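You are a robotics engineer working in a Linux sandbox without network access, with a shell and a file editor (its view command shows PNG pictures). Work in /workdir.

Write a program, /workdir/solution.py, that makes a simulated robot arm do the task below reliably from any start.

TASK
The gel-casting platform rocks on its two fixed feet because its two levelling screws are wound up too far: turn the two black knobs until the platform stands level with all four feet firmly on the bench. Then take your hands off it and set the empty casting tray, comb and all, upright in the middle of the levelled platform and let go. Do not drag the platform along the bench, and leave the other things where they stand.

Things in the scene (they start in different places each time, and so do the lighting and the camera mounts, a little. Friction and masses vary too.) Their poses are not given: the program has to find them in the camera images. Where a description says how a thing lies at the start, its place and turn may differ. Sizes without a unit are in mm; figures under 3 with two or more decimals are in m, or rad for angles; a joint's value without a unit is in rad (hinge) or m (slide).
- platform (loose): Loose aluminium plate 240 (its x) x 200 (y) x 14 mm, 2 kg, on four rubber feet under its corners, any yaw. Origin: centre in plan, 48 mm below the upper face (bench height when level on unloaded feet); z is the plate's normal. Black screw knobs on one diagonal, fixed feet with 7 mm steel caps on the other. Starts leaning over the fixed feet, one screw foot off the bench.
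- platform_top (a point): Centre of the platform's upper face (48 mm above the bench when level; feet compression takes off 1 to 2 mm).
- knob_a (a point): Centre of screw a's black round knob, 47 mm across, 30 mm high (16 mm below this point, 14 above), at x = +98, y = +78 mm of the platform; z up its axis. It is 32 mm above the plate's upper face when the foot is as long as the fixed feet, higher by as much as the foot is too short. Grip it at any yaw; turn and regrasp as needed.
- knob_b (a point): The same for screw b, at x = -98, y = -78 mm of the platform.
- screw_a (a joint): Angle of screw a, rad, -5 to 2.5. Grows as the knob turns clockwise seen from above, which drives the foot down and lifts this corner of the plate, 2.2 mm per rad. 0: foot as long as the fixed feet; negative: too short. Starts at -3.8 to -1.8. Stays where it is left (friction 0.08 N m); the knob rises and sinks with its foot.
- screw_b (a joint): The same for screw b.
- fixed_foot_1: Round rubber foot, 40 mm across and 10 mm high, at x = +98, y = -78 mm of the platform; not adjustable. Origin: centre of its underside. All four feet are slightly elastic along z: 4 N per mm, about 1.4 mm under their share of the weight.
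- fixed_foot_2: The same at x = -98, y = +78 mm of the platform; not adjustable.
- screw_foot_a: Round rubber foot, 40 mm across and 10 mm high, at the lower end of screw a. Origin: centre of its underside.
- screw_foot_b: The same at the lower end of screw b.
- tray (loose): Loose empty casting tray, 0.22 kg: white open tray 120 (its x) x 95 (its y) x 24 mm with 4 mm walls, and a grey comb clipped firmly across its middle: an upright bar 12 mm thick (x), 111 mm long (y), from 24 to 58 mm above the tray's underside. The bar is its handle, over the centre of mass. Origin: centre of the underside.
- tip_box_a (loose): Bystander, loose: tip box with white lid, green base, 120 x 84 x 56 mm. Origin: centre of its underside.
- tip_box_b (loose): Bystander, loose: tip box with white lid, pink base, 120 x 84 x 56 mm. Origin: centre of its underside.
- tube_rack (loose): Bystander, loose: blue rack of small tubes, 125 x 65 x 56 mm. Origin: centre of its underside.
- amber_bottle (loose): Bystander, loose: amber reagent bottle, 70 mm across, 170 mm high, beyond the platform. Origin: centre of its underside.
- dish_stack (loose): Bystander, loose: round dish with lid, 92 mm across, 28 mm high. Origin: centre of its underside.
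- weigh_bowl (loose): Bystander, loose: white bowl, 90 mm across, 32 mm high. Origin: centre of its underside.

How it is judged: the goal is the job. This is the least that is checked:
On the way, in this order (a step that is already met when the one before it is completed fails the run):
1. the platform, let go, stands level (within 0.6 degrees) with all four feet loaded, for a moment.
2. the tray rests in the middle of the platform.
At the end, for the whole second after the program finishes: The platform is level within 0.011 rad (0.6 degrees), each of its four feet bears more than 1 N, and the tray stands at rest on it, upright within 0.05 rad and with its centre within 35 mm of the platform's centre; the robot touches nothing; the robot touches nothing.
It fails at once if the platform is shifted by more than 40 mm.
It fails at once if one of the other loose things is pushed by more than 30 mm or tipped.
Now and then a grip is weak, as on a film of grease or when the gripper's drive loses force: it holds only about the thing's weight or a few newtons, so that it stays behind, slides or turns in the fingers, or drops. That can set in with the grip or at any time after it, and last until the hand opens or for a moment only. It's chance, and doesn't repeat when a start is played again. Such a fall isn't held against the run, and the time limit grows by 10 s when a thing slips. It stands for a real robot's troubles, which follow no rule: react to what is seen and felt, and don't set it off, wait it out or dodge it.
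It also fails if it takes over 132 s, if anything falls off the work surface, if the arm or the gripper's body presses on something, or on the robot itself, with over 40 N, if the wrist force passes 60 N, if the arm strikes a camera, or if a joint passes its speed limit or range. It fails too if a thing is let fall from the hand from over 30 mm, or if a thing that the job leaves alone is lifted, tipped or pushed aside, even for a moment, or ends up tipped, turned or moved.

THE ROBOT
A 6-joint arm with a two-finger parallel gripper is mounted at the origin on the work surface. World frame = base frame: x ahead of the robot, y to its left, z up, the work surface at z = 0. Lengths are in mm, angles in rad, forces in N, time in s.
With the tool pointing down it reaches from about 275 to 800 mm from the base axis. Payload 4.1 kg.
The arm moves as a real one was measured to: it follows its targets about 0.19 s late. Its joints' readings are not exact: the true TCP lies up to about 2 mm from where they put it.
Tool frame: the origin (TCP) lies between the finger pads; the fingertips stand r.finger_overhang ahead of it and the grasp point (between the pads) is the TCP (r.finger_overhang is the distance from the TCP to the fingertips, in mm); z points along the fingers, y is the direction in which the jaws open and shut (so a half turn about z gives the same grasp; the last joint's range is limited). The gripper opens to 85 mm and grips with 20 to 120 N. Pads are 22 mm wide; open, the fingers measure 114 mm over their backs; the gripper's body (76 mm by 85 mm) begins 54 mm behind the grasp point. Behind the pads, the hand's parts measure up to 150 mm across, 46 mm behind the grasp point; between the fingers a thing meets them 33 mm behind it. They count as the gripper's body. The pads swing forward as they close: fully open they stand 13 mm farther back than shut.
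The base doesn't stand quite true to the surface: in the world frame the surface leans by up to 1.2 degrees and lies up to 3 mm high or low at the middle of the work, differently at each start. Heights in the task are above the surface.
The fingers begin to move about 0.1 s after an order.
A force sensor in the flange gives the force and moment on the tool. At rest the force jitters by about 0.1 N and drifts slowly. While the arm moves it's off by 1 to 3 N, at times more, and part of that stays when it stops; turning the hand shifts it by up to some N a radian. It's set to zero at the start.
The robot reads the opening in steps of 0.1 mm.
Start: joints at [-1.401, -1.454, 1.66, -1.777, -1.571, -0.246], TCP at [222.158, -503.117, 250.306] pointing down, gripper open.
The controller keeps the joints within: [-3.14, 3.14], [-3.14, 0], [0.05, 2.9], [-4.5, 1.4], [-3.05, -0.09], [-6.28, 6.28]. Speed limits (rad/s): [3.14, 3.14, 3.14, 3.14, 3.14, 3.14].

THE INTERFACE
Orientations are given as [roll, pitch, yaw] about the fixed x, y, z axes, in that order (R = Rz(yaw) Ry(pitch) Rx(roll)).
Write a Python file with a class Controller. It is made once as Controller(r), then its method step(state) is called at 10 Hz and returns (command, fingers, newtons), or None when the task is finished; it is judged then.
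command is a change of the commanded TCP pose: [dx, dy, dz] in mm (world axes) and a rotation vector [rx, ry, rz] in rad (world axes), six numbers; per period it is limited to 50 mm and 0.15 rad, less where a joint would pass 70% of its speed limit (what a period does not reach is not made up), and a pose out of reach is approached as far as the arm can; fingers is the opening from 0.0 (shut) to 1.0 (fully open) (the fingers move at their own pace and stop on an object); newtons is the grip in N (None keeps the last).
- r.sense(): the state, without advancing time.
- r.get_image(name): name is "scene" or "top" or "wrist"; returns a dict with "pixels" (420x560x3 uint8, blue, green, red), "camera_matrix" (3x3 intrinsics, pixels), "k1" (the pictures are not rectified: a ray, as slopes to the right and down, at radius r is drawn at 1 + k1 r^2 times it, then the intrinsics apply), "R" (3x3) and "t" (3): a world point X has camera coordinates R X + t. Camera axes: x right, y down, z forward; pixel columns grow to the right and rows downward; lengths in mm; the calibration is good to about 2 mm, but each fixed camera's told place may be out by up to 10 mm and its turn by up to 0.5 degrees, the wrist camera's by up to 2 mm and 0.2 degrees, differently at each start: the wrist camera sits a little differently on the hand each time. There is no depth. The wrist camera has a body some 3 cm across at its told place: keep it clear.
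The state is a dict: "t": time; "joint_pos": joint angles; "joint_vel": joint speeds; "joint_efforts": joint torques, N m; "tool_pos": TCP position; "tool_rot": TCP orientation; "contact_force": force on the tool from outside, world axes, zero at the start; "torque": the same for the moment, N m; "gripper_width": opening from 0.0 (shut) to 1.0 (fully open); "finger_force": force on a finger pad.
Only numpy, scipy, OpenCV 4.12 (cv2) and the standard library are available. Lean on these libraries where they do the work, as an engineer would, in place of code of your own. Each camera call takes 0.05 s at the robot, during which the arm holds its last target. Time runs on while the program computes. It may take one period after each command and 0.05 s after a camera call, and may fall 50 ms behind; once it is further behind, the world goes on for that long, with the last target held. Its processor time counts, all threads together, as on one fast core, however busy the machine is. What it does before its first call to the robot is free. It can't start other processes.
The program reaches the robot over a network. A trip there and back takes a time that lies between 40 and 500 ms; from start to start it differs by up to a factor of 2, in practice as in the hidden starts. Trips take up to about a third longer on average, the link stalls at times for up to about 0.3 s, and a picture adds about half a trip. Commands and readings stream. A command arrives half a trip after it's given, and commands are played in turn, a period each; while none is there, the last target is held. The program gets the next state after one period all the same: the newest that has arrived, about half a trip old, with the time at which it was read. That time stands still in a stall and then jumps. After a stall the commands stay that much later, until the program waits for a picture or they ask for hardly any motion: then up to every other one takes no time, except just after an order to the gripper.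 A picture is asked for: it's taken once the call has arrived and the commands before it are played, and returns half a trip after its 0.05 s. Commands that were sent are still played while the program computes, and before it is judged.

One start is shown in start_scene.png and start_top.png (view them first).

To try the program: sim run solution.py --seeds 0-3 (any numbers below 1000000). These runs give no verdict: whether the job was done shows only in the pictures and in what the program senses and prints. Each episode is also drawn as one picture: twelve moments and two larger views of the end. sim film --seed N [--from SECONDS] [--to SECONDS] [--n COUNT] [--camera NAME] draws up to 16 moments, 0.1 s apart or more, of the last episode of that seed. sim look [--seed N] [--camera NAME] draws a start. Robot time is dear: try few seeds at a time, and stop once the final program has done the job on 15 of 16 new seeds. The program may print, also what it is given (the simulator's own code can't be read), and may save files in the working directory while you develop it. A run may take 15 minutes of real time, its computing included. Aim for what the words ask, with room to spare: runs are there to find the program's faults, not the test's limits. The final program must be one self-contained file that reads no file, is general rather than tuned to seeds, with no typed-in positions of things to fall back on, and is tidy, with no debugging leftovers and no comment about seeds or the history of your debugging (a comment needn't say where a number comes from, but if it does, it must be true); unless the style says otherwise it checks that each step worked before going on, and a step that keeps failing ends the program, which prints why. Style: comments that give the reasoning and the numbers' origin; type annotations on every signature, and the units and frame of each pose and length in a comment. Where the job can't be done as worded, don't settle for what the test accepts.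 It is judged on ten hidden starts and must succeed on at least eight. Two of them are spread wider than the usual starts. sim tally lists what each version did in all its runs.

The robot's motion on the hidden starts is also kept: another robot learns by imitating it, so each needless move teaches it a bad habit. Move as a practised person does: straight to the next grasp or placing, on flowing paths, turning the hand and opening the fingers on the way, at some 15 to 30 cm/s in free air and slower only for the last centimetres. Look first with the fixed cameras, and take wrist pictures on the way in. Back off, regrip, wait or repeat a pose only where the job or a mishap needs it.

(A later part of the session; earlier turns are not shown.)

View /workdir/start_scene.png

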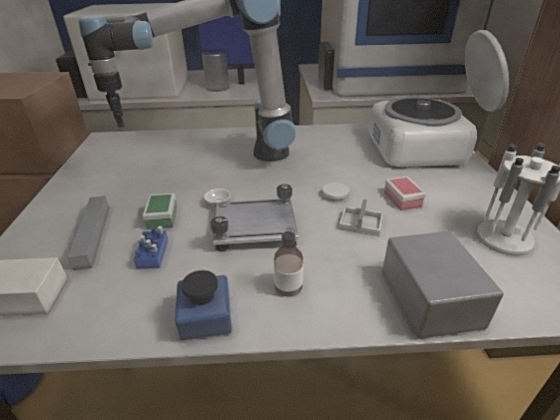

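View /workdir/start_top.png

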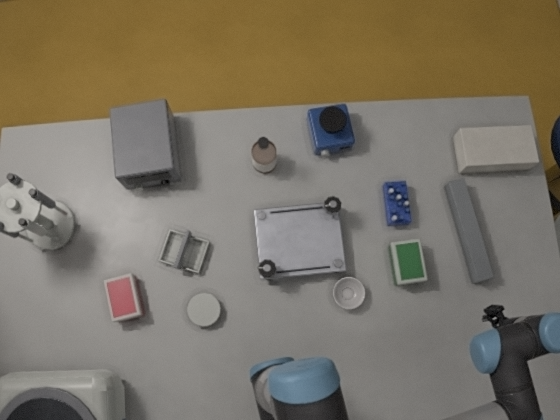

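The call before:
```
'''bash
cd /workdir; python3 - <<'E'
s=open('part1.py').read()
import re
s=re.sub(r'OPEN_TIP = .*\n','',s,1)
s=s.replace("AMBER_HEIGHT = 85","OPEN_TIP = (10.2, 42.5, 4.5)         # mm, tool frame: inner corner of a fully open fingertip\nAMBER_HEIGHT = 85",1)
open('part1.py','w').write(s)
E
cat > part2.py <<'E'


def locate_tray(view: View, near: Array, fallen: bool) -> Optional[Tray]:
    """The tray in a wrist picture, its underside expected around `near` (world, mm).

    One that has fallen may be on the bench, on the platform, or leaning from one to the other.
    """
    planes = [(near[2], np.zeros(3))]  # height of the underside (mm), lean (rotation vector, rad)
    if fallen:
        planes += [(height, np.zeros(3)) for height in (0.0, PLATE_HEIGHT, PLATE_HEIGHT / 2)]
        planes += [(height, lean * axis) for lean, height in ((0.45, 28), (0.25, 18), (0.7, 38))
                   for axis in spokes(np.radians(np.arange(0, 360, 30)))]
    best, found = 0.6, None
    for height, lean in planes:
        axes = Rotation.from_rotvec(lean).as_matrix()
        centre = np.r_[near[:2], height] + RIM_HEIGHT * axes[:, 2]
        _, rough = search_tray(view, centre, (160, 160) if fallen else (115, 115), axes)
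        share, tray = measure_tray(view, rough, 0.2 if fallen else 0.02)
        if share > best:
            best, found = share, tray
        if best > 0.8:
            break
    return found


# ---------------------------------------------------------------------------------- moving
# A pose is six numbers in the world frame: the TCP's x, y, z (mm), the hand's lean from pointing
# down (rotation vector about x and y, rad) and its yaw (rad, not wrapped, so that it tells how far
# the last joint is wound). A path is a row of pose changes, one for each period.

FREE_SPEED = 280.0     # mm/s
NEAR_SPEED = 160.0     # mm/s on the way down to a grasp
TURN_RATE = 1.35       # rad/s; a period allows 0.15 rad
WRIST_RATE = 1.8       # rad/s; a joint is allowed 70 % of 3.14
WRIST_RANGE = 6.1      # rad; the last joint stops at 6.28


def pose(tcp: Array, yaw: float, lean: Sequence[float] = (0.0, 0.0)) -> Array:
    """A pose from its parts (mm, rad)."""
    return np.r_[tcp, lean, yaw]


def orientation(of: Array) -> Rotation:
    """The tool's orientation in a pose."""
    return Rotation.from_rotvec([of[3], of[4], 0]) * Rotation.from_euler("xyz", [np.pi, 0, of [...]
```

```text
seed 0: ran (43.14 s, 2.69 s of it while the program computed)
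  peaks (forces smoothed over 0.04 s; joint_speed as a share of its limit): {'wrist_N': 22.35, 'joint_speed': 0.43}
    Screw 1 turned from -2.85 to -0.04 rad.
    Screw 2 turned from -2.02 to -0.07 rad.
    The tray isn't in place; taking it again.
    The tray isn't in place; taking it again.
    The tray isn't in place; taking it again.
    The tray isn't in place; taking it again.
    The tray isn't in place; taking it again.
    Stopped: the tray can't be brought to the middle of the platform
seed 0 drawn, picture: /workdir/pics/film_12_0.png
1 run
0.00 [ 224.3 -499.3  249.3] -1.15 z250.3 [0.0 0.0 0.0] o72 w84.9 f0.0 PIC [ 411.0 -160.0   97.6] [649.0 -86.0  97.6]
1.57 [ 230.5 -487.9  246.2] -1.15 z250.3 [0.3 0.1 0.1] o72 w84.9 f0.0
1.67 [ 241.0 -468.8  241.0] -1.14 z250.3 [ 0.2  0.0 -0.0] o72 w84.9 f0.0
1.77 [ 253.6 -445.9  234.9] -1.14 z250.3 [0.1 0.4 0.4] o72 w84.9 f0.0
1.88 [ 266.2 -423.1  228.7] -1.13 z250.3 [-0.3  0.1  0.1] o72 w84.9 f0.0
1.97 [ 278.8 -400.2  222.5] -1.12 z250.2 [ 0.3 -0.4  0.0] o72 w84.5 f0.0
2.08 [ 291.4 -377.3  216.3] -1.11 z249.7 [-0.4 -0.6 -0.6] o72 w72.3 f0.0
2.14 [ 304.0 -354.4  210.1] -1.10 z248.9 [-0.9  0.0 -0.3] o72 w72.0 f0.0
2.25 [ 316.6 -331.6  204.0] -1.10 z246.2 [-0.9 -0.9  0.8] o72 w72.0 f0.0
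2.35 [ 329.2 -308.7  197.8] -1.09 z242.0 [-0.5 -1.1 -0.6] o72 w72.0 f0.0
2.48 [ 341.8 -285.8  191.6] -1.08 z234.7 [-1.2 -0.9 -0.7] o72 w72.0 f0.0
2.55 [ 354.3 -262.9  185.4] -1.07 z230.8 [-0.7 -0.4 -0.2] o72 w72.0 f0.0
2.67 [ 366.9 -240.1  179.2] -1.06 z223.2 [-0.4  0.4 -0.6] o72 w72.0 f0.0
2.77 [ 379.5 -217.2  173.1] -1.06 z217.1 [-0.0  0.5 -1.8] o72 w72.0 f0.0
2.88 [ 392.1 -194.3  166.9] -1.05 z210.3 [-0.5 -1.3  0.2] o72 w72.0 f0.0
2.97 [ 402.6 -175.2  161.7] -1.04 z205.2 [-0.5  0.5  0.8] o72 w72.0 f0.0
3.07 [ 408.9 -163.8  158.6] -1.04 z199.0 [-0.7  0.4  0.2] o72 w72.0 f0.0
3.15 [ 411.0 -160.0  157.6] -1.04 z193.8 [-0.6 -0.1 -0.9] o72 w72.0 f0.0
3.28 [ 411.0 -160.0  155.3] -1.04 z185.5 [-0.8 -0.4 -0.2] o72 w72.0 f0.0 PIC [ 410.9 -159.9  102.8] [648.9 -85.9  97.6]
4.05 [ 410.9 -159.9  148.3] -1.04 z157.8 [-1.7  0.3 -0.2] o72 w72.0 f0.0
4.12 [ 410.9 -159.9  136.6] -1.04 z157.7 [-1.5 -0.0 -0.1] o72 w72.0 f0.0
4.25 [ 410.9 -159.9  122.7] -1.04 z157.6 [-1.4  0.4  0.1] o72 w72.0 f0.0
4.34 [ 410.9 -159.9  108.7] -1.04 z157.6 [-1.5  0.3 -0.1] o72 w72.0 f0.0
4.43 [ 410.9 -159.9   97.1] -1.04 z157.4 [-1.7  0.6  0.1] o72 w72.0 f0.0
4.52 [ 410.9 -159.9   90.1] -1.04 z156.5 [-1.5  0.2  0.2] o72 w72.0 f0.0
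4.64 [ 410.9 -159.9   87.8] -1.04 z151.8 [-1.0  0.0  0.6] o72 w72.0 f0.0
4.75 [ 410.9 -159.9   87.8] -1.04 z143.7 [-1.5 -0.8  1.2] o0 w72.0 f0.0
4.84 [ 410.9 -159.9   87.8] -1.04 z133.7 [-1.3  0.2  0.7] o0 w72.0 f0.0
4.95 [ 410.9 -159.9   87.8] -1.04 z119.9 [-0.9  0.6 -0.2] o0 w72.0 f0.0
5.04 [ 410.9 -159.9   87.8] -1.04 z108.6 [-1.2 -0.5 -0.2] o0 w72.0 f0.0
5.13 [ 410.9 -159.9   87.8] -1.04 z99.4 [-2.3 -0.3 -1.2] o0 w72.0 f0.0
5.25 [ 410.9 -159.9   87.8] -1.04 z92.1 [-1.5 -1.1  0.1] o0 w72.0 f0.0
5.33 [ 410.9 -159.9   87.8] -1.04 z89.8 [-1.2  0.3 -0.5] o0 w61.5 f0.0
5.45 [ 410.9 -159.9   87.7] -1.06 z88.4 [-2.2  1.1  1.5] o0 w45.8 f35.3
5.54 [ 410.9 -159.9   87.6] -1.12 z88.1 [-1.7  0.8  2.6] o0 w45.8 f35.2
5.64 [ 410.9 -159.9   87.4] -1.23 z88.0 [-2.1  1.2  3.2] o0 w45.8 f35.3
5.75 [ 410.9 -159.9   87.2] -1.36 z87.9 [-2.1  1.1  3.3] o0 w45.8 f35.3
5.83 [ 410.9 -159.9   86.9] -1.49 z87.9 [-2.2  1.2  3.4] o0 w45.8 f35.3
5.94 [ 410.9 -159.9   86.7] -1.62 z87.9 [-2.1  1.2  3.3] o0 w45.8 f35.3
6.05 [ 410.9 -159.9   86.5] -1.75 z87.9 [-2.5  1.2  3.8] o0 w45.8 f35.3
6.14 [ 410.9 -159.9   86.2] -1.88 z87.8 [-2.6  1.2  3.7] o0 w45.8 f35.3
6.24 [ 410.9 -159.9   86.0] -2.01 z87.7 [-3.2  0.6  3.4] o0 w45.8 f35.3
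6.34 [ 410.9 -159.9   85.8] -2.14 z87.5 [-2.7  0.0  3.9] o0 w45.8 f35.3
6.42 [ 410.9 -159.9   85.5] -2.27 z87.3 [-3.9 -0.6  3.2] o0 w45.8 f35.3
6.52 [ 410.9 -159.9   85.3] -2.40 z87.0 [-4.2 -1.9  3.4] o0 w45.8 f35.3
6.63 [ 410.9 -159.9   85.1] -2.53 z86.7 [-3.8 -1.4  4.3] o0 w45.8 f35.4
6.74 [ 410.9 -159.9   84.8] -2.65 z86.4 [-4.4 -2.2  4.8] o0 w45.8 f35.4
6.85 [ 410.9 -159.9   84.7] -2.78 z86.0 [-3.4 -2.6  5.5] o0 w45.8 f35.4
6.95 [ 410.9 -159.9   84.5] -2.91 z85.7 [-5.9 -2.7  7.2] o0 w45.8 f35.6
7.03 [ 410.9 -159.9   84.4] -3.04 z85.5 [-5.2 -3.9  7.4] o0 w45.8 f35.7
7.15 [ 410.8 -159.9   84.3] -3.17 z85.2 [-6.6 -2.1 10.0] o0 w45.8 f35.8
7.22 [ 410.8 -159.9   84.2] -3.30 z85.0 [-7.1 -2.3  9.6] o0 w45.8 f35.9
7.35 [ 410.8 -159.9   84.2] -3.43 z84.7 [-7.3 -2.3 12.1] o0 w45.8 f36.1
7.42 [ 410.7 -159.9   84.2] -3.56 z84.5 [-9.5 -2.1 11.9] o0 w45.8 f36.1
7.54 [ 410.7 -159.9   84.2] -3.69 z84.3 [-8.5 -0.7 12.6] o0 w45.8 f36.2
7.62 [ 410.6 -159.9   84.3] -3.80 z84.1 [-9.3 -1.5 11.9] o0 w45.8 f36.3
7.74 [ 410.6 -159.9   84.4] -3.86 z84.0 [-9.3 -1.0 13.4] o0 w45.8 f36.2
7.84 [ 410.6 -159.9   84.7] -3.89 z83.9 [-8.3 -1.5 13.5] o0 w45.8 f36.2
7.95 [ 410.6 -159.9   84.7] -3.89 z83.8 [-9.0 -1.6 12.6] o72 w45.8 f36.2
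8.05 [ 410.6 -159.9   84.7] -3.89 z83.8 [-7.7 -1.1 10.5] o72 w45.8 f36.1 PIC [ 410.9 -159.9  102.8] [648.9 -85.9  97.6]
8.81 [ 410.6 -159.9   88.7] -3.89 z84.7 [  0.1 -16.4  -0.1] o72 w72.0 f0.0
8.91 [ 410.6 -159.9  100.9] -3.89 z84.7 [  0.0 -16.5  -0.1] o72 w72.0 f0.0
9.01 [ 410.6 -159.9  121.1] -3.89 z84.7 [ -0.0 -16.2  -0.2] o72 w72.0 f0.0
9.11 [ 415.0 -158.5  141.4] -3.89 z84.7 [ -0.2 -16.5  -0.1] o72 w72.0 f0.0
9.20 [ 428.2 -154.4  153.5] -3.89 z84.7 [ -0.0 -16.3  -0.3] o72 w72.0 f0.0
9.31 [ 450.3 -147.5  157.6] -3.89 z85.1 [  0.1 -16.8  -0.5] o72 w72.0 f0.0
9.40 [ 476.8 -139.3  157.6] -3.89 z87.5 [ -0.2 -16.6  -1.0] o72 w72.0 f0.0
9.45 [ 503.2 -131.1  157.6] -3.89 z90.5 [  0.0 -16.4  -0.6] o72 w72.0 f0.0
9.59 [ 529.7 -122.9  157.6] -3.89 z105.8 [  0.9 -16.8  -0.4] o72 w72.0 f0.0
9.68 [ 556.2 -114.6  157.6] -3.89 z121.0 [  0.1 -17.2  -0.3] o72 w72.0 f0.0
9.79 [ 582.7 -106.4  157.6] -3.89 z138.2 [ -1.6 -16.2   0.3] o72 w72.0 f0.0
9.91 [609.2 -98.2 157.6] -3.89 z150.2 [ -1.6 -16.1  -0.1] o72 w72.0 f0.0
9.97 [631.2 -91.4 157.6] -3.89 z154.0 [ -2.8 -16.2  -0.1] o72 w72.0 f0.0
10.09 [644.5 -87.2 157.6] -3.89 z157.0 [  0.2 -16.3   0.4] o72 w72.0 f0.0
10.20 [648.9 -85.9 157.6] -3.89 z158.0 [ -1.2 -15.8  -1.2] o72 w72.0 f0.0
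10.31 [649.1 -85.2 155.1] -3.89 z158.3 [ -0.6 -17.7  -0.1] o72 w72.0 f0.0 PIC [ 410.8 -158.8   97.0] [650.2 -82.0  97.2]
11.05 [649.5 -84.0 147.5] -3.89 z157.6 [  0.3 -16.4  -0.6] o72 w72.0 f0.0
11.18 [649.9 -82.7 135.0] -3.89 z157.6 [ -0.8 -16.8  -1.0] o72 w72.0 f0.0
11.28 [650.2 -82.0 119.9] -3.89 z157.6 [ -0.5 -16.9  -1.0] o72 w72.0 f0.0
11.38 [650.2 -82.0 104.8] -3.89 z157.6 [ -0.9 -16.8  -0.9] o72 w72.0 f0.0
11.48 [650.2 -82.0  92.2] -3.89 z157.3 [ -0.7 -16.6  -1.1] o72 w72.0 f0.0
11.58 [650.2 -82.0  84.7] -3.89 z156.0 [ -0.3 -16.5  -0.3] o72 w72.0 f0.0
11.68 [650.2 -82.0  82.2] -3.89 z152.0 [  0.2 -17.1   1.5] o72 w72.0 f0.0
11.75 [650.2 -82.0  82.2] -3.89 z147.0 [  0.4 -17.8   0.9] o0 w72.0 f0.0
11.88 [650.2 -82.0  82.2] -3.89 z131.9 [ -0.0 -17.4  -0.1] o0 w72.0 f0.0
11.97 [650.2 -82.0  82.2] -3.89 z119.3 [  0.5 -17.5  -0.3] o0 w72.0 f0.0
12.08 [650.2 -82.0  82.2] -3.89 z104.7 [  0.5 -16.2  -0.0] o0 w72.0 f0.0
12.18 [650.2 -82.0  82.2] -3.89 z94.8 [  0.2 -16.7  -1.3] o0 w72.0 f0.0
12.28 [650.2 -82.0  82.2] -3.89 z87.3 [ -0.3 -16.0  -0.4] o0 w72.0 f0.0
12.38 [650.2 -82.0  82.2] -3.89 z84.2 [ -0.4 -15.8  -0.1] o0 w61.5 f0.0
12.46 [650.2 -82.0  82.2] -3.89 z83.1 [ -0.5 -16.0   0.1] o0 w49.2 f0.0
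12.57 [650.2 -82.0  82.2] -3.91 z82.7 [  0.7 -14.8   4.2] o0 w45.9 f34.3
12.67 [650.2 -82.0  82.2] -3.98 z82.7 [  0.1 -15.0   4.4] o0 w45.9 f34.4
12.78 [650.2 -82.0  82.2] -4.09 z82.6 [  0.2 -14.7   4.5] o0 w45.9 f34.4
12.88 [650.2 -82.0  82.2] -4.22 z82.6 [  0.3 -14.4   4.7] o0 w45.9 f34.4
12.97 [650.2 -82.0  82.2] -4.36 z82.6 [  0.4 -14.9   4.9] o0 w45.9 f34.4
13.06 [650.2 -82.0  82.2] -4.49 z82.6 [  0.5 -14.7   4.5] o0 w45.9 f34.4
13.15 [650.2 -82.0  82.2] -4.63 z82.6 [  0.8 -15.0   4.6] o0 w45.9 f34.4
13.28 [650.2 -82.0  82.2] -4.76 z82.6 [ -0.8 -15.5   3.4] o0 w45.9 f34.4
13.37 [650.2 -82.0  82.2] -4.90 z82.6 [ -1.5 -15.3   4.1] o0 w45.9 f34.4
13.47 [650.1 -82.0  82.2] -5.03 z82.5 [ -3.6 -15.4   4.4] o0 w45.9 f34.4
13.57 [650.1 -82.0  82.2] -5.16 z82.5 [ -4.0 -16.7   3.1] o0 w45.9 f34.4
13.68 [650.1 -82.0  82.2] -5.30 z82.4 [ -5.6 -15.9   3.7] o0 w45.9 f34.4
13.78 [650.1 -82.0  82.2] -5.43 z82.4 [ -7.6 -16.0   3.8] o0 w45.9 f34.4
13.88 [650.0 -82.0  82.2] -5.57 z82.3 [ -9.9 -15.9   2.3] o0 w45.9 f34.3
13.98 [649.9 -82.0  82.2] -5.70 z82.2 [-11.1 -15.1   4.0] o0 w45.9 f34.3
14.08 [649.8 -82.0  82.1] -5.82 z82.2 [-12.0 -14.3   3.4] o0 w45.9 f34.2
14.15 [649.7 -82.0  82.1] -5.88 z82.1 [-12.7 -12.8   1.6] o0 w45.9 f34.2
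14.26 [649.6 -82.0  82.1] -5.91 z82.1 [-13.6 -13.7   0.6] o0 w45.9 f34.1
14.37 [649.6 -82.0  82.1] -5.91 z82.0 [-14.7 -12.5   1.0] o72 w45.9 f34.1
14.47 [649.6 -82.0  82.1] -5.91 z81.9 [-14.3 -11.8   1.2] o72 w45.9 f34.0 PIC [ 410.8 -158.8   97.0] [650.2 -82.0  97.2]
15.19 [649.6 -82.0  86.8] -5.91 z82.1 [-10.2  -6.1   0.3] o85 w72.0 f0.0
15.32 [649.6 -82.0 100.6] -5.91 z82.1 [-10.3  -6.5   0.2] o85 w72.0 f0.0
15.43 [649.6 -82.0 119.1] -5.91 z82.1 [-10.1  -6.6   0.5] o85 w72.0 f0.0
15.53 [648.2 -86.4 133.0] -5.92 z82.1 [-10.4  -6.6   0.2] o85 w72.0 f0.0
15.59 [644.0 -99.5 137.6] -5.96 z82.1 [-10.7  -6.6   0.5] o85 w72.0 f0.0
15.72 [ 637.0 -121.4  137.6] -6.03 z82.3 [-9.9 -6.4  0.1] o85 w72.0 f0.0
15.82 [ 628.5 -147.7  137.6] -6.12 z84.8 [-10.3  -6.4  -0.9] o85 w83.8 f0.0
15.92 [ 620.1 -173.9  137.6] -6.20 z92.8 [-9.4 -5.6 -2.2] o85 w84.9 f0.0
16.03 [ 611.7 -200.2  137.6] -6.28 z108.5 [-8.9 -6.3 -0.3] o85 w84.9 f0.0
16.13 [ 603.3 -226.5  137.6] -6.37 z122.2 [-9.6 -5.4 -0.5] o85 w84.9 f0.0
16.23 [ 594.9 -252.7  137.6] -6.45 z131.2 [-9.6 -4.7 -0.1] o85 w84.9 f0.0
16.32 [ 586.4 -279.0  137.6] -6.53 z135.0 [-9.2 -4.6  0.3] o85 w84.9 f0.0
16.40 [ 578.0 -305.3  137.6] -6.62 z136.4 [-11.1  -5.5   0.4] o85 w84.9 f0.0
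16.50 [ 569.6 -331.5  137.6] -6.70 z137.2 [-9.0 -3.7  0.2] o85 w84.9 f0.0
16.63 [ 561.2 -357.8  137.6] -6.79 z137.5 [-8.5 -2.7 -0.6] o85 w84.9 f0.0
16.73 [ 554.1 -379.7  137.6] -6.86 z137.6 [-8.6 -2.2  0.5] o85 w84.9 f0.0
16.82 [ 549.9 -392.8  135.5] -6.90 z137.6 [-7.7 -1.6  0.6] o85 w84.9 f0.0
16.93 [ 548.5 -397.2  131.3] -6.91 z137.6 [-6.8 -2.2 -1.0] o85 w84.9 f0.0
17.01 [ 548.5 -397.2  127.1] -6.91 z137.6 [-7.1 -3.0  0.5] o85 w84.9 f0.0
17.12 [ 548.5 -397.2  125.0] -6.91 z137.6 [-7.5 -0.3  2.4] o85 w84.9 f0.0
17.23 [ 549.1 -397.2  122.7] -6.91 z137.7 [-5.8 -1.6 -0.9] o45 w84.9 f0.0 PIC [ 410.8 -158.8   97.0] [650.0 -82.1  97.4]
17.98 [ 550.3 -397.3  115.8] -6.91 z125.3 [-4.8  0.5  0.1] o45 w84.9 f0.0
18.11 [ 551.5 -397.4  104.2] -6.91 z125.1 [-4.3  0.5  0.3] o45 w84.9 f0.0
18.21 [ 552.1 -397.4   90.3] -6.91 z125.0 [-4.7  0.5  0.2] o45 w84.9 f0.0
18.30 [ 552.1 -397.4   76.5] -6.91 z125.0 [-3.9  0.2  0.4] o45 w84.9 f0.0
18.41 [ 552.1 -397.4   62.6] -6.91 z124.8 [-4.3  0.2  0.6] o45 w83.6 f0.0
18.51 [ 552.1 -397.4   51.1] -6.91 z123.2 [-4.7  0.3  1.1] o45 w70.6 f0.0
18.58 [ 552.1 -397.4   44.1] -6.91 z120.1 [-4.8  0.1  1.3] o45 w60.0 f0.0
18.70 [ 552.1 -397.4   41.8] -6.91 z110.8 [-4.2 -0.6  0.2] o45 w45.3 f0.0
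18.82 [ 552.1 -397.4   41.8] -6.91 z97.3 [-4.9  1.5  0.5] o0 w45.0 f0.0
18.91 [ 552.1 -397.4   41.8] -6.91 z85.4 [-3.5 -0.6  0.3] o0 w45.0 f0.0
19.02 [ 552.1 -397.4   41.8] -6.91 z71.9 [-4.6 -1.1 -0.4] o0 w45.0 f0.0
19.12 [ 552.1 -397.4   41.8] -6.91 z61.4 [-5.1  0.1  1.0] o0 w45.0 f0.0
19.21 [ 552.1 -397.4   41.8] -6.91 z53.1 [-5.0  0.2  0.2] o0 w45.0 f0.0
19.32 [ 552.1 -397.4   41.8] -6.91 z46.5 [-5.1 -0.5 -0.7] o0 w45.0 f0.0
19.41 [ 552.1 -397.4   41.8] -6.91 z43.7 [-5.0 -0.4 -0.5] o0 w35.4 f0.0
19.52 [ 552.1 -397.4   41.8] -6.91 z42.5 [-4.5 -0.1  0.4] o0 w19.4 f0.0
19.62 [ 552.1 -397.4   46.2] -6.91 z42.3 [-5.2  0.2  3.9] o0 w11.6 f27.7
19.72 [ 552.1 -397.4   59.4] -6.91 z42.3 [-5.8  0.4  5.3] o0 w11.6 f27.9
19.82 [ 552.1 -397.4   81.5] -6.91 z42.2 [-5.8  0.3  5.4] o0 w11.6 f27.9
19.92 [ 552.1 -397.4  103.5] -6.91 z42.2 [-5.7  0.4  5.2] o0 w11.6 f28.0
19.98 [ 551.7 -392.8  116.8] -6.91 z42.2 [-6.1  0.4  5.2] o0 w11.6 f28.0
20.11 [ 550.7 -378.9  121.2] -6.91 z42.3 [-4.3 -0.2  3.6] o0 w11.6 f27.8
20.20 [ 548.8 -355.9  121.2] -6.91 z43.1 [-4.2 -0.2 -2.6] o0 w11.6 f27.0
20.30 [ 546.7 -328.2  121.2] -6.91 z48.6 [-4.6  0.2 -3.3] o0 w11.6 f27.0
20.42 [ 544.5 -300.5  121.2] -6.91 z63.9 [-4.0  0.1 -3.7] o0 w11.6 f27.0
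20.52 [ 542.3 -272.8  121.2] -6.91 z82.5 [-5.7 -0.9 -2.2] o0 w11.6 f27.0
20.61 [ 540.2 -245.1  121.2] -6.91 z98.7 [-3.6 -0.9 -2.6] o0 w11.6 f27.0
20.71 [ 538.0 -217.4  121.2] -6.91 z111.0 [-4.3 -1.3 -3.1] o0 w11.6 f27.0
20.82 [ 535.8 -189.7  121.2] -6.91 z117.5 [-5.3 -2.2 -2.3] o0 w11.6 f27.0
20.91 [ 533.6 -162.0  121.2] -6.91 z119.7 [-4.7 -1.7 -3.7] o0 w11.6 f27.0
20.99 [ 531.8 -138.9  121.2] -6.91 z120.5 [-4.8 -2.2 -1.9] o0 w11.6 f27.0
21.11 [ 530.7 -125.1  121.2] -6.91 z121.0 [-2.9 -0.5 -1.3] o0 w11.6 f27.0
21.18 [ 530.4 -120.4  121.2] -6.91 z121.1 [-4.4 -0.8 -1.8] o0 w11.6 f27.0
21.29 [ 530.4 -120.4  120.2] -6.91 z121.2 [-4.5  1.3 -3.0] o0 w11.6 f27.0 PIC [ 410.8 -158.8   97.0] [650.0 -82.1  97.4]
22.11 [ 530.4 -120.4  117.2] -6.91 z121.0 [-5.0 -0.7 -2.2] o0 w11.6 f27.0
22.20 [ 530.4 -120.4  112.2] -6.91 z121.0 [-5.0 -0.6 -2.1] o0 w11.6 f27.0
22.29 [ 530.4 -120.4  106.2] -6.91 z121.0 [-5.1 -0.8 -2.4] o0 w11.6 f27.0
22.38 [ 530.4 -120.4  100.2] -6.91 z121.0 [-5.0 -0.7 -2.2] o0 w11.6 f27.0
22.51 [ 530.4 -120.4   95.2] -6.91 z120.9 [-5.1 -0.2 -1.9] o0 w11.6 f27.0
22.60 [ 530.4 -120.4   92.2] -6.91 z120.3 [-5.5 -0.3 -1.8] o0 w11.6 f27.0
22.70 [ 530.4 -120.4   91.2] -6.91 z118.5 [-5.0 -0.3 -2.0] o0 w11.6 f27.0
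22.80 [ 530.4 -120.4   91.2] -6.91 z115.1 [-4.9  0.4 -1.9] o0 w11.6 f27.0
22.89 [ 530.4 -120.4   91.2] -6.91 z110.7 [-4.5  0.9 -1.4] o0 w11.6 f27.0
22.98 [ 530.4 -120.4   91.2] -6.91 z106.3 [-5.6 -0.4 -1.9] o0 w11.6 f27.0
23.08 [ 530.4 -120.4   91.2] -6.91 z100.4 [-5.5 -0.7 -1.6] o0 w11.6 f27.0
23.20 [ 530.4 -120.4   91.2] -6.91 z95.4 [-6.4  0.3 -2.1] o0 w11.6 f27.0
23.29 [ 530.4 -120.4   91.2] -6.91 z93.0 [-5.3  0.3 -1.9] o0 w11.6 f27.0
23.40 [ 530.4 -120.4   91.2] -6.91 z91.9 [-6.0  0.8  3.5] o85 w11.6 f27.7
23.49 [ 530.4 -120.4   91.2] -6.91 z91.7 [-6.0  1.5  5.1] o85 w11.6 f27.9
23.61 [ 530.4 -120.4   91.2] -6.91 z91.5 [-6.4  1.1  5.5] o85 w11.6 f28.0
23.69 [ 530.4 -120.4   91.2] -6.91 z91.5 [-6.7  0.8  5.8] o85 w11.6 f28.0
23.79 [ 530.4 -120.4   91.2] -6.91 z91.5 [-6.9  1.1  5.9] o85 w11.6 f28.0
23.91 [ 530.4 -120.4   91.2] -6.91 z91.5 [-6.3  0.8  6.1] o85 w11.6 f28.0
23.98 [ 530.4 -120.4   95.6] -6.91 z91.3 [-5.4 -0.3  0.4] o85 w21.1 f0.0
24.06 [ 530.4 -120.4  109.0] -6.91 z91.2 [-5.2 -0.3  0.0] o85 w32.2 f0.0
24.06 [ 530.4 -120.4  131.2] -6.91 z91.2 [-5.2 -0.3  0.0] o85 w32.2 f0.0
24.28 [ 530.4 -120.4  153.4] -6.91 z91.2 [-5.0  0.0  0.1] o85 w65.3 f0.0
24.38 [ 530.4 -120.4  166.7] -6.91 z91.2 [-5.3 -0.5 -0.1] o85 w78.9 f0.0
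24.50 [ 530.4 -120.4  171.2] -6.91 z91.2 [-5.2 -0.5 -0.0] o85 w84.9 f0.0
24.60 [ 528.1 -118.8  174.5] -6.91 z91.5 [-5.0 -0.1  0.1] o85 w84.9 f0.0 PIC [ 410.8 -158.8   97.0] [650.0 -82.1  97.4]
25.43 [ 521.4 -113.9  184.5] -6.91 z170.5 [-4.8 -0.1 -0.1] o85 w84.9 f0.0
25.52 [ 510.1 -105.7  201.2] -6.91 z170.9 [-4.7 -0.3 -0.4] o85 w84.9 f0.0
25.64 [498.9 -97.6 217.9] -6.91 z171.1 [-5.1 -0.0 -0.4] o85 w84.9 f0.0
25.74 [492.2 -92.7 227.9] -6.91 z171.2 [-4.6 -0.2  0.1] o85 w84.9 f0.0
25.84 [489.9 -91.0 231.2] -6.91 z171.5 [-5.0 -0.5 -0.2] o85 w84.9 f0.0
25.93 [490.0 -91.5 231.2] -6.89 z173.0 [-4.5 -0.9 -0.5] o45 w84.9 f0.0 PIC [ 410.8 -158.8   97.0] [650.0 -82.1  97.4]
26.66 [490.4 -92.8 231.2] -6.82 z230.6 [-5.2 -0.1 -0.1] o45 w84.9 f0.0
26.77 [491.0 -95.0 231.2] -6.71 z231.0 [-5.2 -0.7 -0.9] o45 w84.9 f0.0
26.83 [491.7 -97.6 231.2] -6.58 z231.1 [-5.1 -0.9 -0.3] o45 w84.9 f0.0
26.92 [ 492.4 -100.3  231.2] -6.44 z231.1 [-5.0 -1.0 -0.7] o45 w84.9 f0.0
26.92 [ 493.2 -102.9  231.2] -6.31 z231.1 [-5.0 -1.0 -0.7] o45 w84.9 f0.0
27.13 [ 493.9 -105.6  231.2] -6.18 z231.2 [-4.9 -1.0 -0.7] o45 w74.0 f0.0
27.26 [ 494.6 -108.2  231.2] -6.04 z231.2 [-4.6 -0.3 -0.9] o45 w56.3 f0.0
27.37 [ 495.3 -110.8  231.2] -5.91 z231.2 [-5.3 -0.8 -0.9] o45 w45.0 f0.0
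27.44 [ 496.0 -113.5  231.2] -5.78 z231.2 [-5.9 -0.4  0.1] o45 w45.0 f0.0
27.57 [ 496.8 -116.1  231.2] -5.64 z231.2 [-7.0  0.0  0.3] o45 w45.0 f0.0
27.68 [ 497.5 -118.8  231.2] -5.51 z231.2 [-7.9 -0.9 -1.0] o45 w45.0 f0.0
27.77 [ 498.2 -121.4  231.2] -5.38 z231.2 [-8.3 -1.5  0.5] o45 w45.0 f0.0
27.88 [ 498.9 -124.0  231.2] -5.24 z231.2 [-9.4 -3.7  0.2] o45 w45.0 f0.0
27.94 [ 499.6 -126.7  231.2] -5.11 z231.2 [-10.0  -4.7   0.0] o45 w45.0 f0.0
28.07 [ 500.4 -129.3  231.2] -4.97 z231.2 [-9.3 -4.9  0.6] o45 w45.0 f0.0
28.14 [ 501.1 -132.0  231.2] -4.84 z231.2 [-9.1 -4.5 -1.4] o45 w45.0 f0.0
28.26 [ 501.8 -134.6  231.2] -4.71 z231.2 [-11.8  -6.6  -0.3] o45 w45.0 f0.0
28.36 [ 502.5 -137.2  231.2] -4.57 z231.2 [-10.7  -7.6   0.7] o45 w45.0 f0.0
28.42 [ 503.2 -139.9  231.2] -4.44 z231.2 [-11.9  -8.8   1.0] o45 w45.0 f0.0
28.42 [ 504.0 -142.5  231.2] -4.31 z231.2 [-11.9  -8.8   1.0] o45 w45.0 f0.0
28.42 [ 504.7 -145.2  231.2] -4.17 z231.2 [-11.9  -8.8   1.0] o45 w45.0 f0.0
28.77 [ 505.4 -147.8  231.2] -4.04 z231.2 [ -9.6 -13.0   0.0] o45 w45.0 f0.0
28.88 [ 506.1 -150.4  228.6] -3.91 z231.2 [ -9.9 -14.3  -0.1] o45 w45.0 f0.0
28.93 [ 506.7 -152.6  220.8] -3.79 z231.2 [ -7.2 -13.7   0.2] o45 w45.0 f0.0
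29.07 [ 507.1 -154.0  207.7] -3.73 z231.2 [ -6.2 -14.9   0.8] o45 w45.0 f0.0
29.17 [ 507.1 -153.9  204.6] -3.73 z231.2 [ -4.8 -16.1  -0.2] o85 w45.0 f0.0
29.24 [ 507.2 -153.9  195.3] -3.73 z231.2 [ -5.3 -16.7  -0.6] o85 w45.0 f0.0
29.37 [ 507.4 -153.9  182.9] -3.73 z231.2 [ -4.0 -16.5   0.6] o85 w45.0 f0.0
29.48 [ 507.5 -153.9  173.6] -3.73 z231.2 [ -2.2 -15.7  -0.5] o85 w45.0 f0.0
29.55 [ 507.5 -153.9  170.5] -3.73 z231.1 [ -2.2 -15.0  -0.7] o85 w45.0 f0.0
29.64 [ 507.3 -154.1  168.3] -3.72 z230.2 [ -0.7 -15.7  -1.2] o45 w45.0 f0.0 PIC [ 410.8 -158.8   97.0] [650.0 -82.1  97.4]
30.62 [ 506.8 -154.4  161.6] -3.72 z170.9 [  1.9 -16.2   0.4] o45 w84.9 f0.0
30.73 [ 506.4 -154.8  150.4] -3.71 z170.6 [  2.2 -16.0   0.6] o45 w84.9 f0.0
30.82 [ 506.1 -155.0  137.0] -3.70 z170.6 [  2.0 -16.0   0.7] o45 w84.9 f0.0
30.93 [ 506.1 -155.0  123.7] -3.70 z170.5 [  2.0 -15.8   1.0] o45 w84.9 f0.0
31.02 [ 506.1 -155.0  110.3] -3.70 z170.3 [  2.4 -16.0   0.5] o45 w83.6 f0.0
31.12 [ 506.1 -155.0   99.1] -3.70 z169.0 [  2.1 -16.2   0.7] o45 w71.8 f0.0
31.22 [ 506.1 -155.0   92.4] -3.70 z165.0 [  2.7 -15.8   1.0] o45 w57.5 f0.0
31.32 [ 506.1 -155.0   90.2] -3.70 z157.2 [  2.2 -15.9   1.0] o45 w45.1 f0.0
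31.42 [ 506.1 -155.0   90.2] -3.70 z147.6 [  1.9 -16.3   0.5] o0 w45.0 f0.0
31.50 [ 506.1 -155.0   90.2] -3.70 z137.5 [  1.1 -15.3   1.1] o0 w45.0 f0.0
31.61 [ 506.1 -155.0   90.2] -3.70 z123.6 [  1.8 -15.8   0.9] o0 w45.0 f0.0
31.72 [ 506.1 -155.0   90.2] -3.70 z110.4 [  1.6 -14.8  -0.1] o0 w45.0 f0.0
31.82 [ 506.1 -155.0   90.2] -3.70 z101.0 [  2.9 -15.5   0.5] o0 w45.0 f0.0
31.82 [ 506.1 -155.0   90.2] -3.70 z101.0 [  2.9 -15.5   0.5] o0 w45.0 f0.0
32.02 [ 506.1 -155.0   90.2] -3.70 z92.0 [  2.2 -15.4   0.7] o0 w34.2 f0.0
32.12 [ 506.1 -155.0   90.2] -3.70 z90.8 [  2.2 -15.4   0.8] o0 w18.1 f0.0
32.23 [ 506.1 -155.0   94.6] -3.70 z90.4 [  1.9 -15.5   0.6] o85 w3.1 f0.0
32.32 [ 506.1 -155.0  108.0] -3.70 z90.3 [  2.3 -15.7   0.5] o85 w0.0 f0.0
32.42 [ 506.1 -154.9  130.2] -3.70 z90.2 [  1.9 -15.5   0.5] o85 w0.0 f0.0
32.52 [ 506.2 -154.8  152.4] -3.70 z90.2 [  2.4 -15.5   0.7] o85 w0.0 f0.0
32.62 [ 506.2 -154.6  165.8] -3.70 z90.2 [  1.8 -15.5   0.3] o85 w0.0 f0.0
32.68 [ 506.2 -154.5  170.2] -3.70 z90.2 [  2.0 -15.9   0.8] o85 w0.0 f0.0
32.81 [ 506.2 -154.5  167.5] -3.70 z90.6 [  1.9 -15.5   0.3] o45 w1.3 f0.0 PIC [ 410.8 -158.8   97.0] [650.0 -82.1  97.4]
35.91 [ 506.2 -154.7  159.5] -3.70 z170.2 [  2.0 -15.9  -1.0] o45 w84.9 f0.0
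36.02 [ 506.2 -154.8  146.2] -3.70 z170.2 [  1.8 -15.9  -0.8] o45 w84.9 f0.0
36.14 [ 506.2 -154.8  130.3] -3.70 z170.2 [  2.1 -15.6  -0.9] o45 w84.9 f0.0
36.24 [ 506.2 -154.8  114.3] -3.70 z170.2 [  1.9 -15.9  -0.4] o45 w84.9 f0.0
36.35 [ 506.2 -154.8  101.0] -3.70 z169.8 [  1.5 -16.4  -0.4] o45 w81.6 f0.0
36.43 [ 506.2 -154.8   93.0] -3.70 z168.3 [  1.6 -15.8   0.1] o45 w70.6 f0.0
36.54 [ 506.2 -154.8   90.3] -3.70 z163.6 [  2.4 -15.8   0.8] o45 w55.1 f0.0
36.64 [ 506.2 -154.8   90.3] -3.70 z156.5 [  2.0 -16.1   0.3] o0 w45.0 f0.0
36.73 [ 506.2 -154.8   90.3] -3.70 z146.1 [  1.7 -15.3   0.1] o0 w45.0 f0.0
36.84 [ 506.2 -154.8   90.3] -3.70 z130.8 [  2.1 -16.5   0.9] o0 w45.0 f0.0
36.95 [ 506.2 -154.8   90.3] -3.70 z115.3 [  2.7 -14.8   0.4] o0 w45.0 f0.0
37.01 [ 506.2 -154.8   90.3] -3.70 z108.0 [  3.2 -15.7  -0.2] o0 w45.0 f0.0
37.14 [ 506.2 -154.8   90.3] -3.70 z96.6 [  1.8 -16.1   0.8] o0 w45.0 f0.0
37.23 [ 506.2 -154.8   90.3] -3.70 z93.0 [  2.1 -16.1   0.5] o0 w36.7 f0.0
37.33 [ 506.2 -154.8   90.3] -3.70 z91.3 [  2.1 -16.1   0.5] o0 w21.8 f0.0
37.44 [ 506.2 -154.8   94.8] -3.70 z90.6 [  2.2 -16.3   0.6] o85 w5.7 f0.0
37.54 [ 506.2 -154.8  108.1] -3.70 z90.4 [  2.5 -16.6   0.5] o85 w0.0 f0.0
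37.62 [ 506.2 -154.7  130.3] -3.70 z90.4 [  2.1 -16.8   0.7] o85 w0.0 f0.0
37.72 [ 506.2 -154.5  152.5] -3.70 z90.3 [  2.3 -16.4   0.6] o85 w0.0 f0.0
37.83 [ 506.2 -154.4  165.9] -3.70 z90.3 [  2.4 -16.3   0.8] o85 w0.0 f0.0
37.92 [ 506.2 -154.3  170.3] -3.70 z90.3 [  2.5 -16.8   0.5] o85 w0.0 f0.0
38.02 [ 506.2 -154.4  168.1] -3.70 z91.3 [  1.9 -16.0   0.0] o45 w5.9 f0.0 PIC [ 410.8 -158.8   97.0] [650.0 -82.1  97.4]
38.82 [ 506.2 -154.5  161.4] -3.70 z169.7 [  2.4 -15.4  -0.8] o45 w84.9 f0.0
38.90 [ 506.2 -154.7  150.3] -3.70 z170.0 [  2.5 -15.9  -0.3] o45 w84.9 f0.0
39.02 [ 506.2 -154.8  136.9] -3.70 z170.2 [  2.2 -15.6  -0.5] o45 w84.9 f0.0
39.11 [ 506.2 -154.8  123.6] -3.70 z170.3 [  2.3 -15.1  -0.9] o45 w84.9 f0.0
39.21 [ 506.2 -154.8  110.2] -3.70 z170.1 [  2.1 -15.4  -0.4] o45 w83.6 f0.0
39.30 [ 506.2 -154.8   99.1] -3.70 z168.9 [  2.0 -15.6   0.1] o45 w71.8 f0.0
39.40 [ 506.2 -154.8   92.4] -3.70 z164.9 [  2.2 -16.1   1.4] o45 w57.5 f0.0
39.50 [ 506.2 -154.8   90.2] -3.70 z157.5 [  1.0 -15.4   0.7] o45 w45.3 f0.0
39.61 [ 506.2 -154.8   90.2] -3.70 z146.4 [  2.5 -14.6   1.4] o0 w45.0 f0.0
39.72 [ 506.2 -154.8   90.2] -3.70 z133.1 [  3.3 -16.2   0.3] o0 w45.0 f0.0
39.77 [ 506.2 -154.8   90.2] -3.70 z125.6 [  1.2 -16.2   0.7] o0 w45.0 f0.0
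39.91 [ 506.2 -154.8   90.2] -3.70 z109.4 [  2.6 -16.1   1.2] o0 w45.0 f0.0
40.01 [ 506.2 -154.8   90.2] -3.70 z100.1 [  2.1 -15.8  -0.5] o0 w45.0 f0.0
40.08 [ 506.2 -154.8   90.2] -3.70 z95.6 [  1.3 -16.1  -0.7] o0 w45.0 f0.0
40.22 [ 506.2 -154.8   90.2] -3.70 z91.7 [  1.9 -15.5   0.3] o0 w30.5 f0.0
40.32 [ 506.2 -154.8   90.2] -3.70 z90.8 [  1.9 -16.0   0.3] o0 w15.6 f0.0
40.41 [ 506.2 -154.8   94.7] -3.70 z90.4 [  1.8 -15.5   0.4] o85 w1.9 f0.0
40.51 [ 506.2 -154.8  108.0] -3.70 z90.3 [  1.9 -15.7   0.7] o85 w0.0 f0.0
40.61 [ 506.2 -154.7  130.2] -3.70 z90.3 [  2.1 -15.6   0.3] o85 w0.0 f0.0
40.72 [ 506.2 -154.6  152.4] -3.70 z90.2 [  1.9 -15.3   0.6] o85 w0.0 f0.0
40.81 [ 506.2 -154.4  165.8] -3.70 z90.2 [  2.4 -15.4   0.5] o85 w0.0 f0.0
40.91 [ 506.2 -154.3  170.2] -3.70 z90.4 [  2.0 -15.5   0.2] o85 w0.0 f0.0
41.00 [ 506.2 -154.3  170.2] -3.70 z92.2 [  1.7 -15.7  -0.7] o85 w10.8 f0.0 PIC [ 410.8 -158.8   97.0] [650.0 -82.1  97.4]
<stdin>:3: DeprecationWarning: 'count' is passed as positional argument
```

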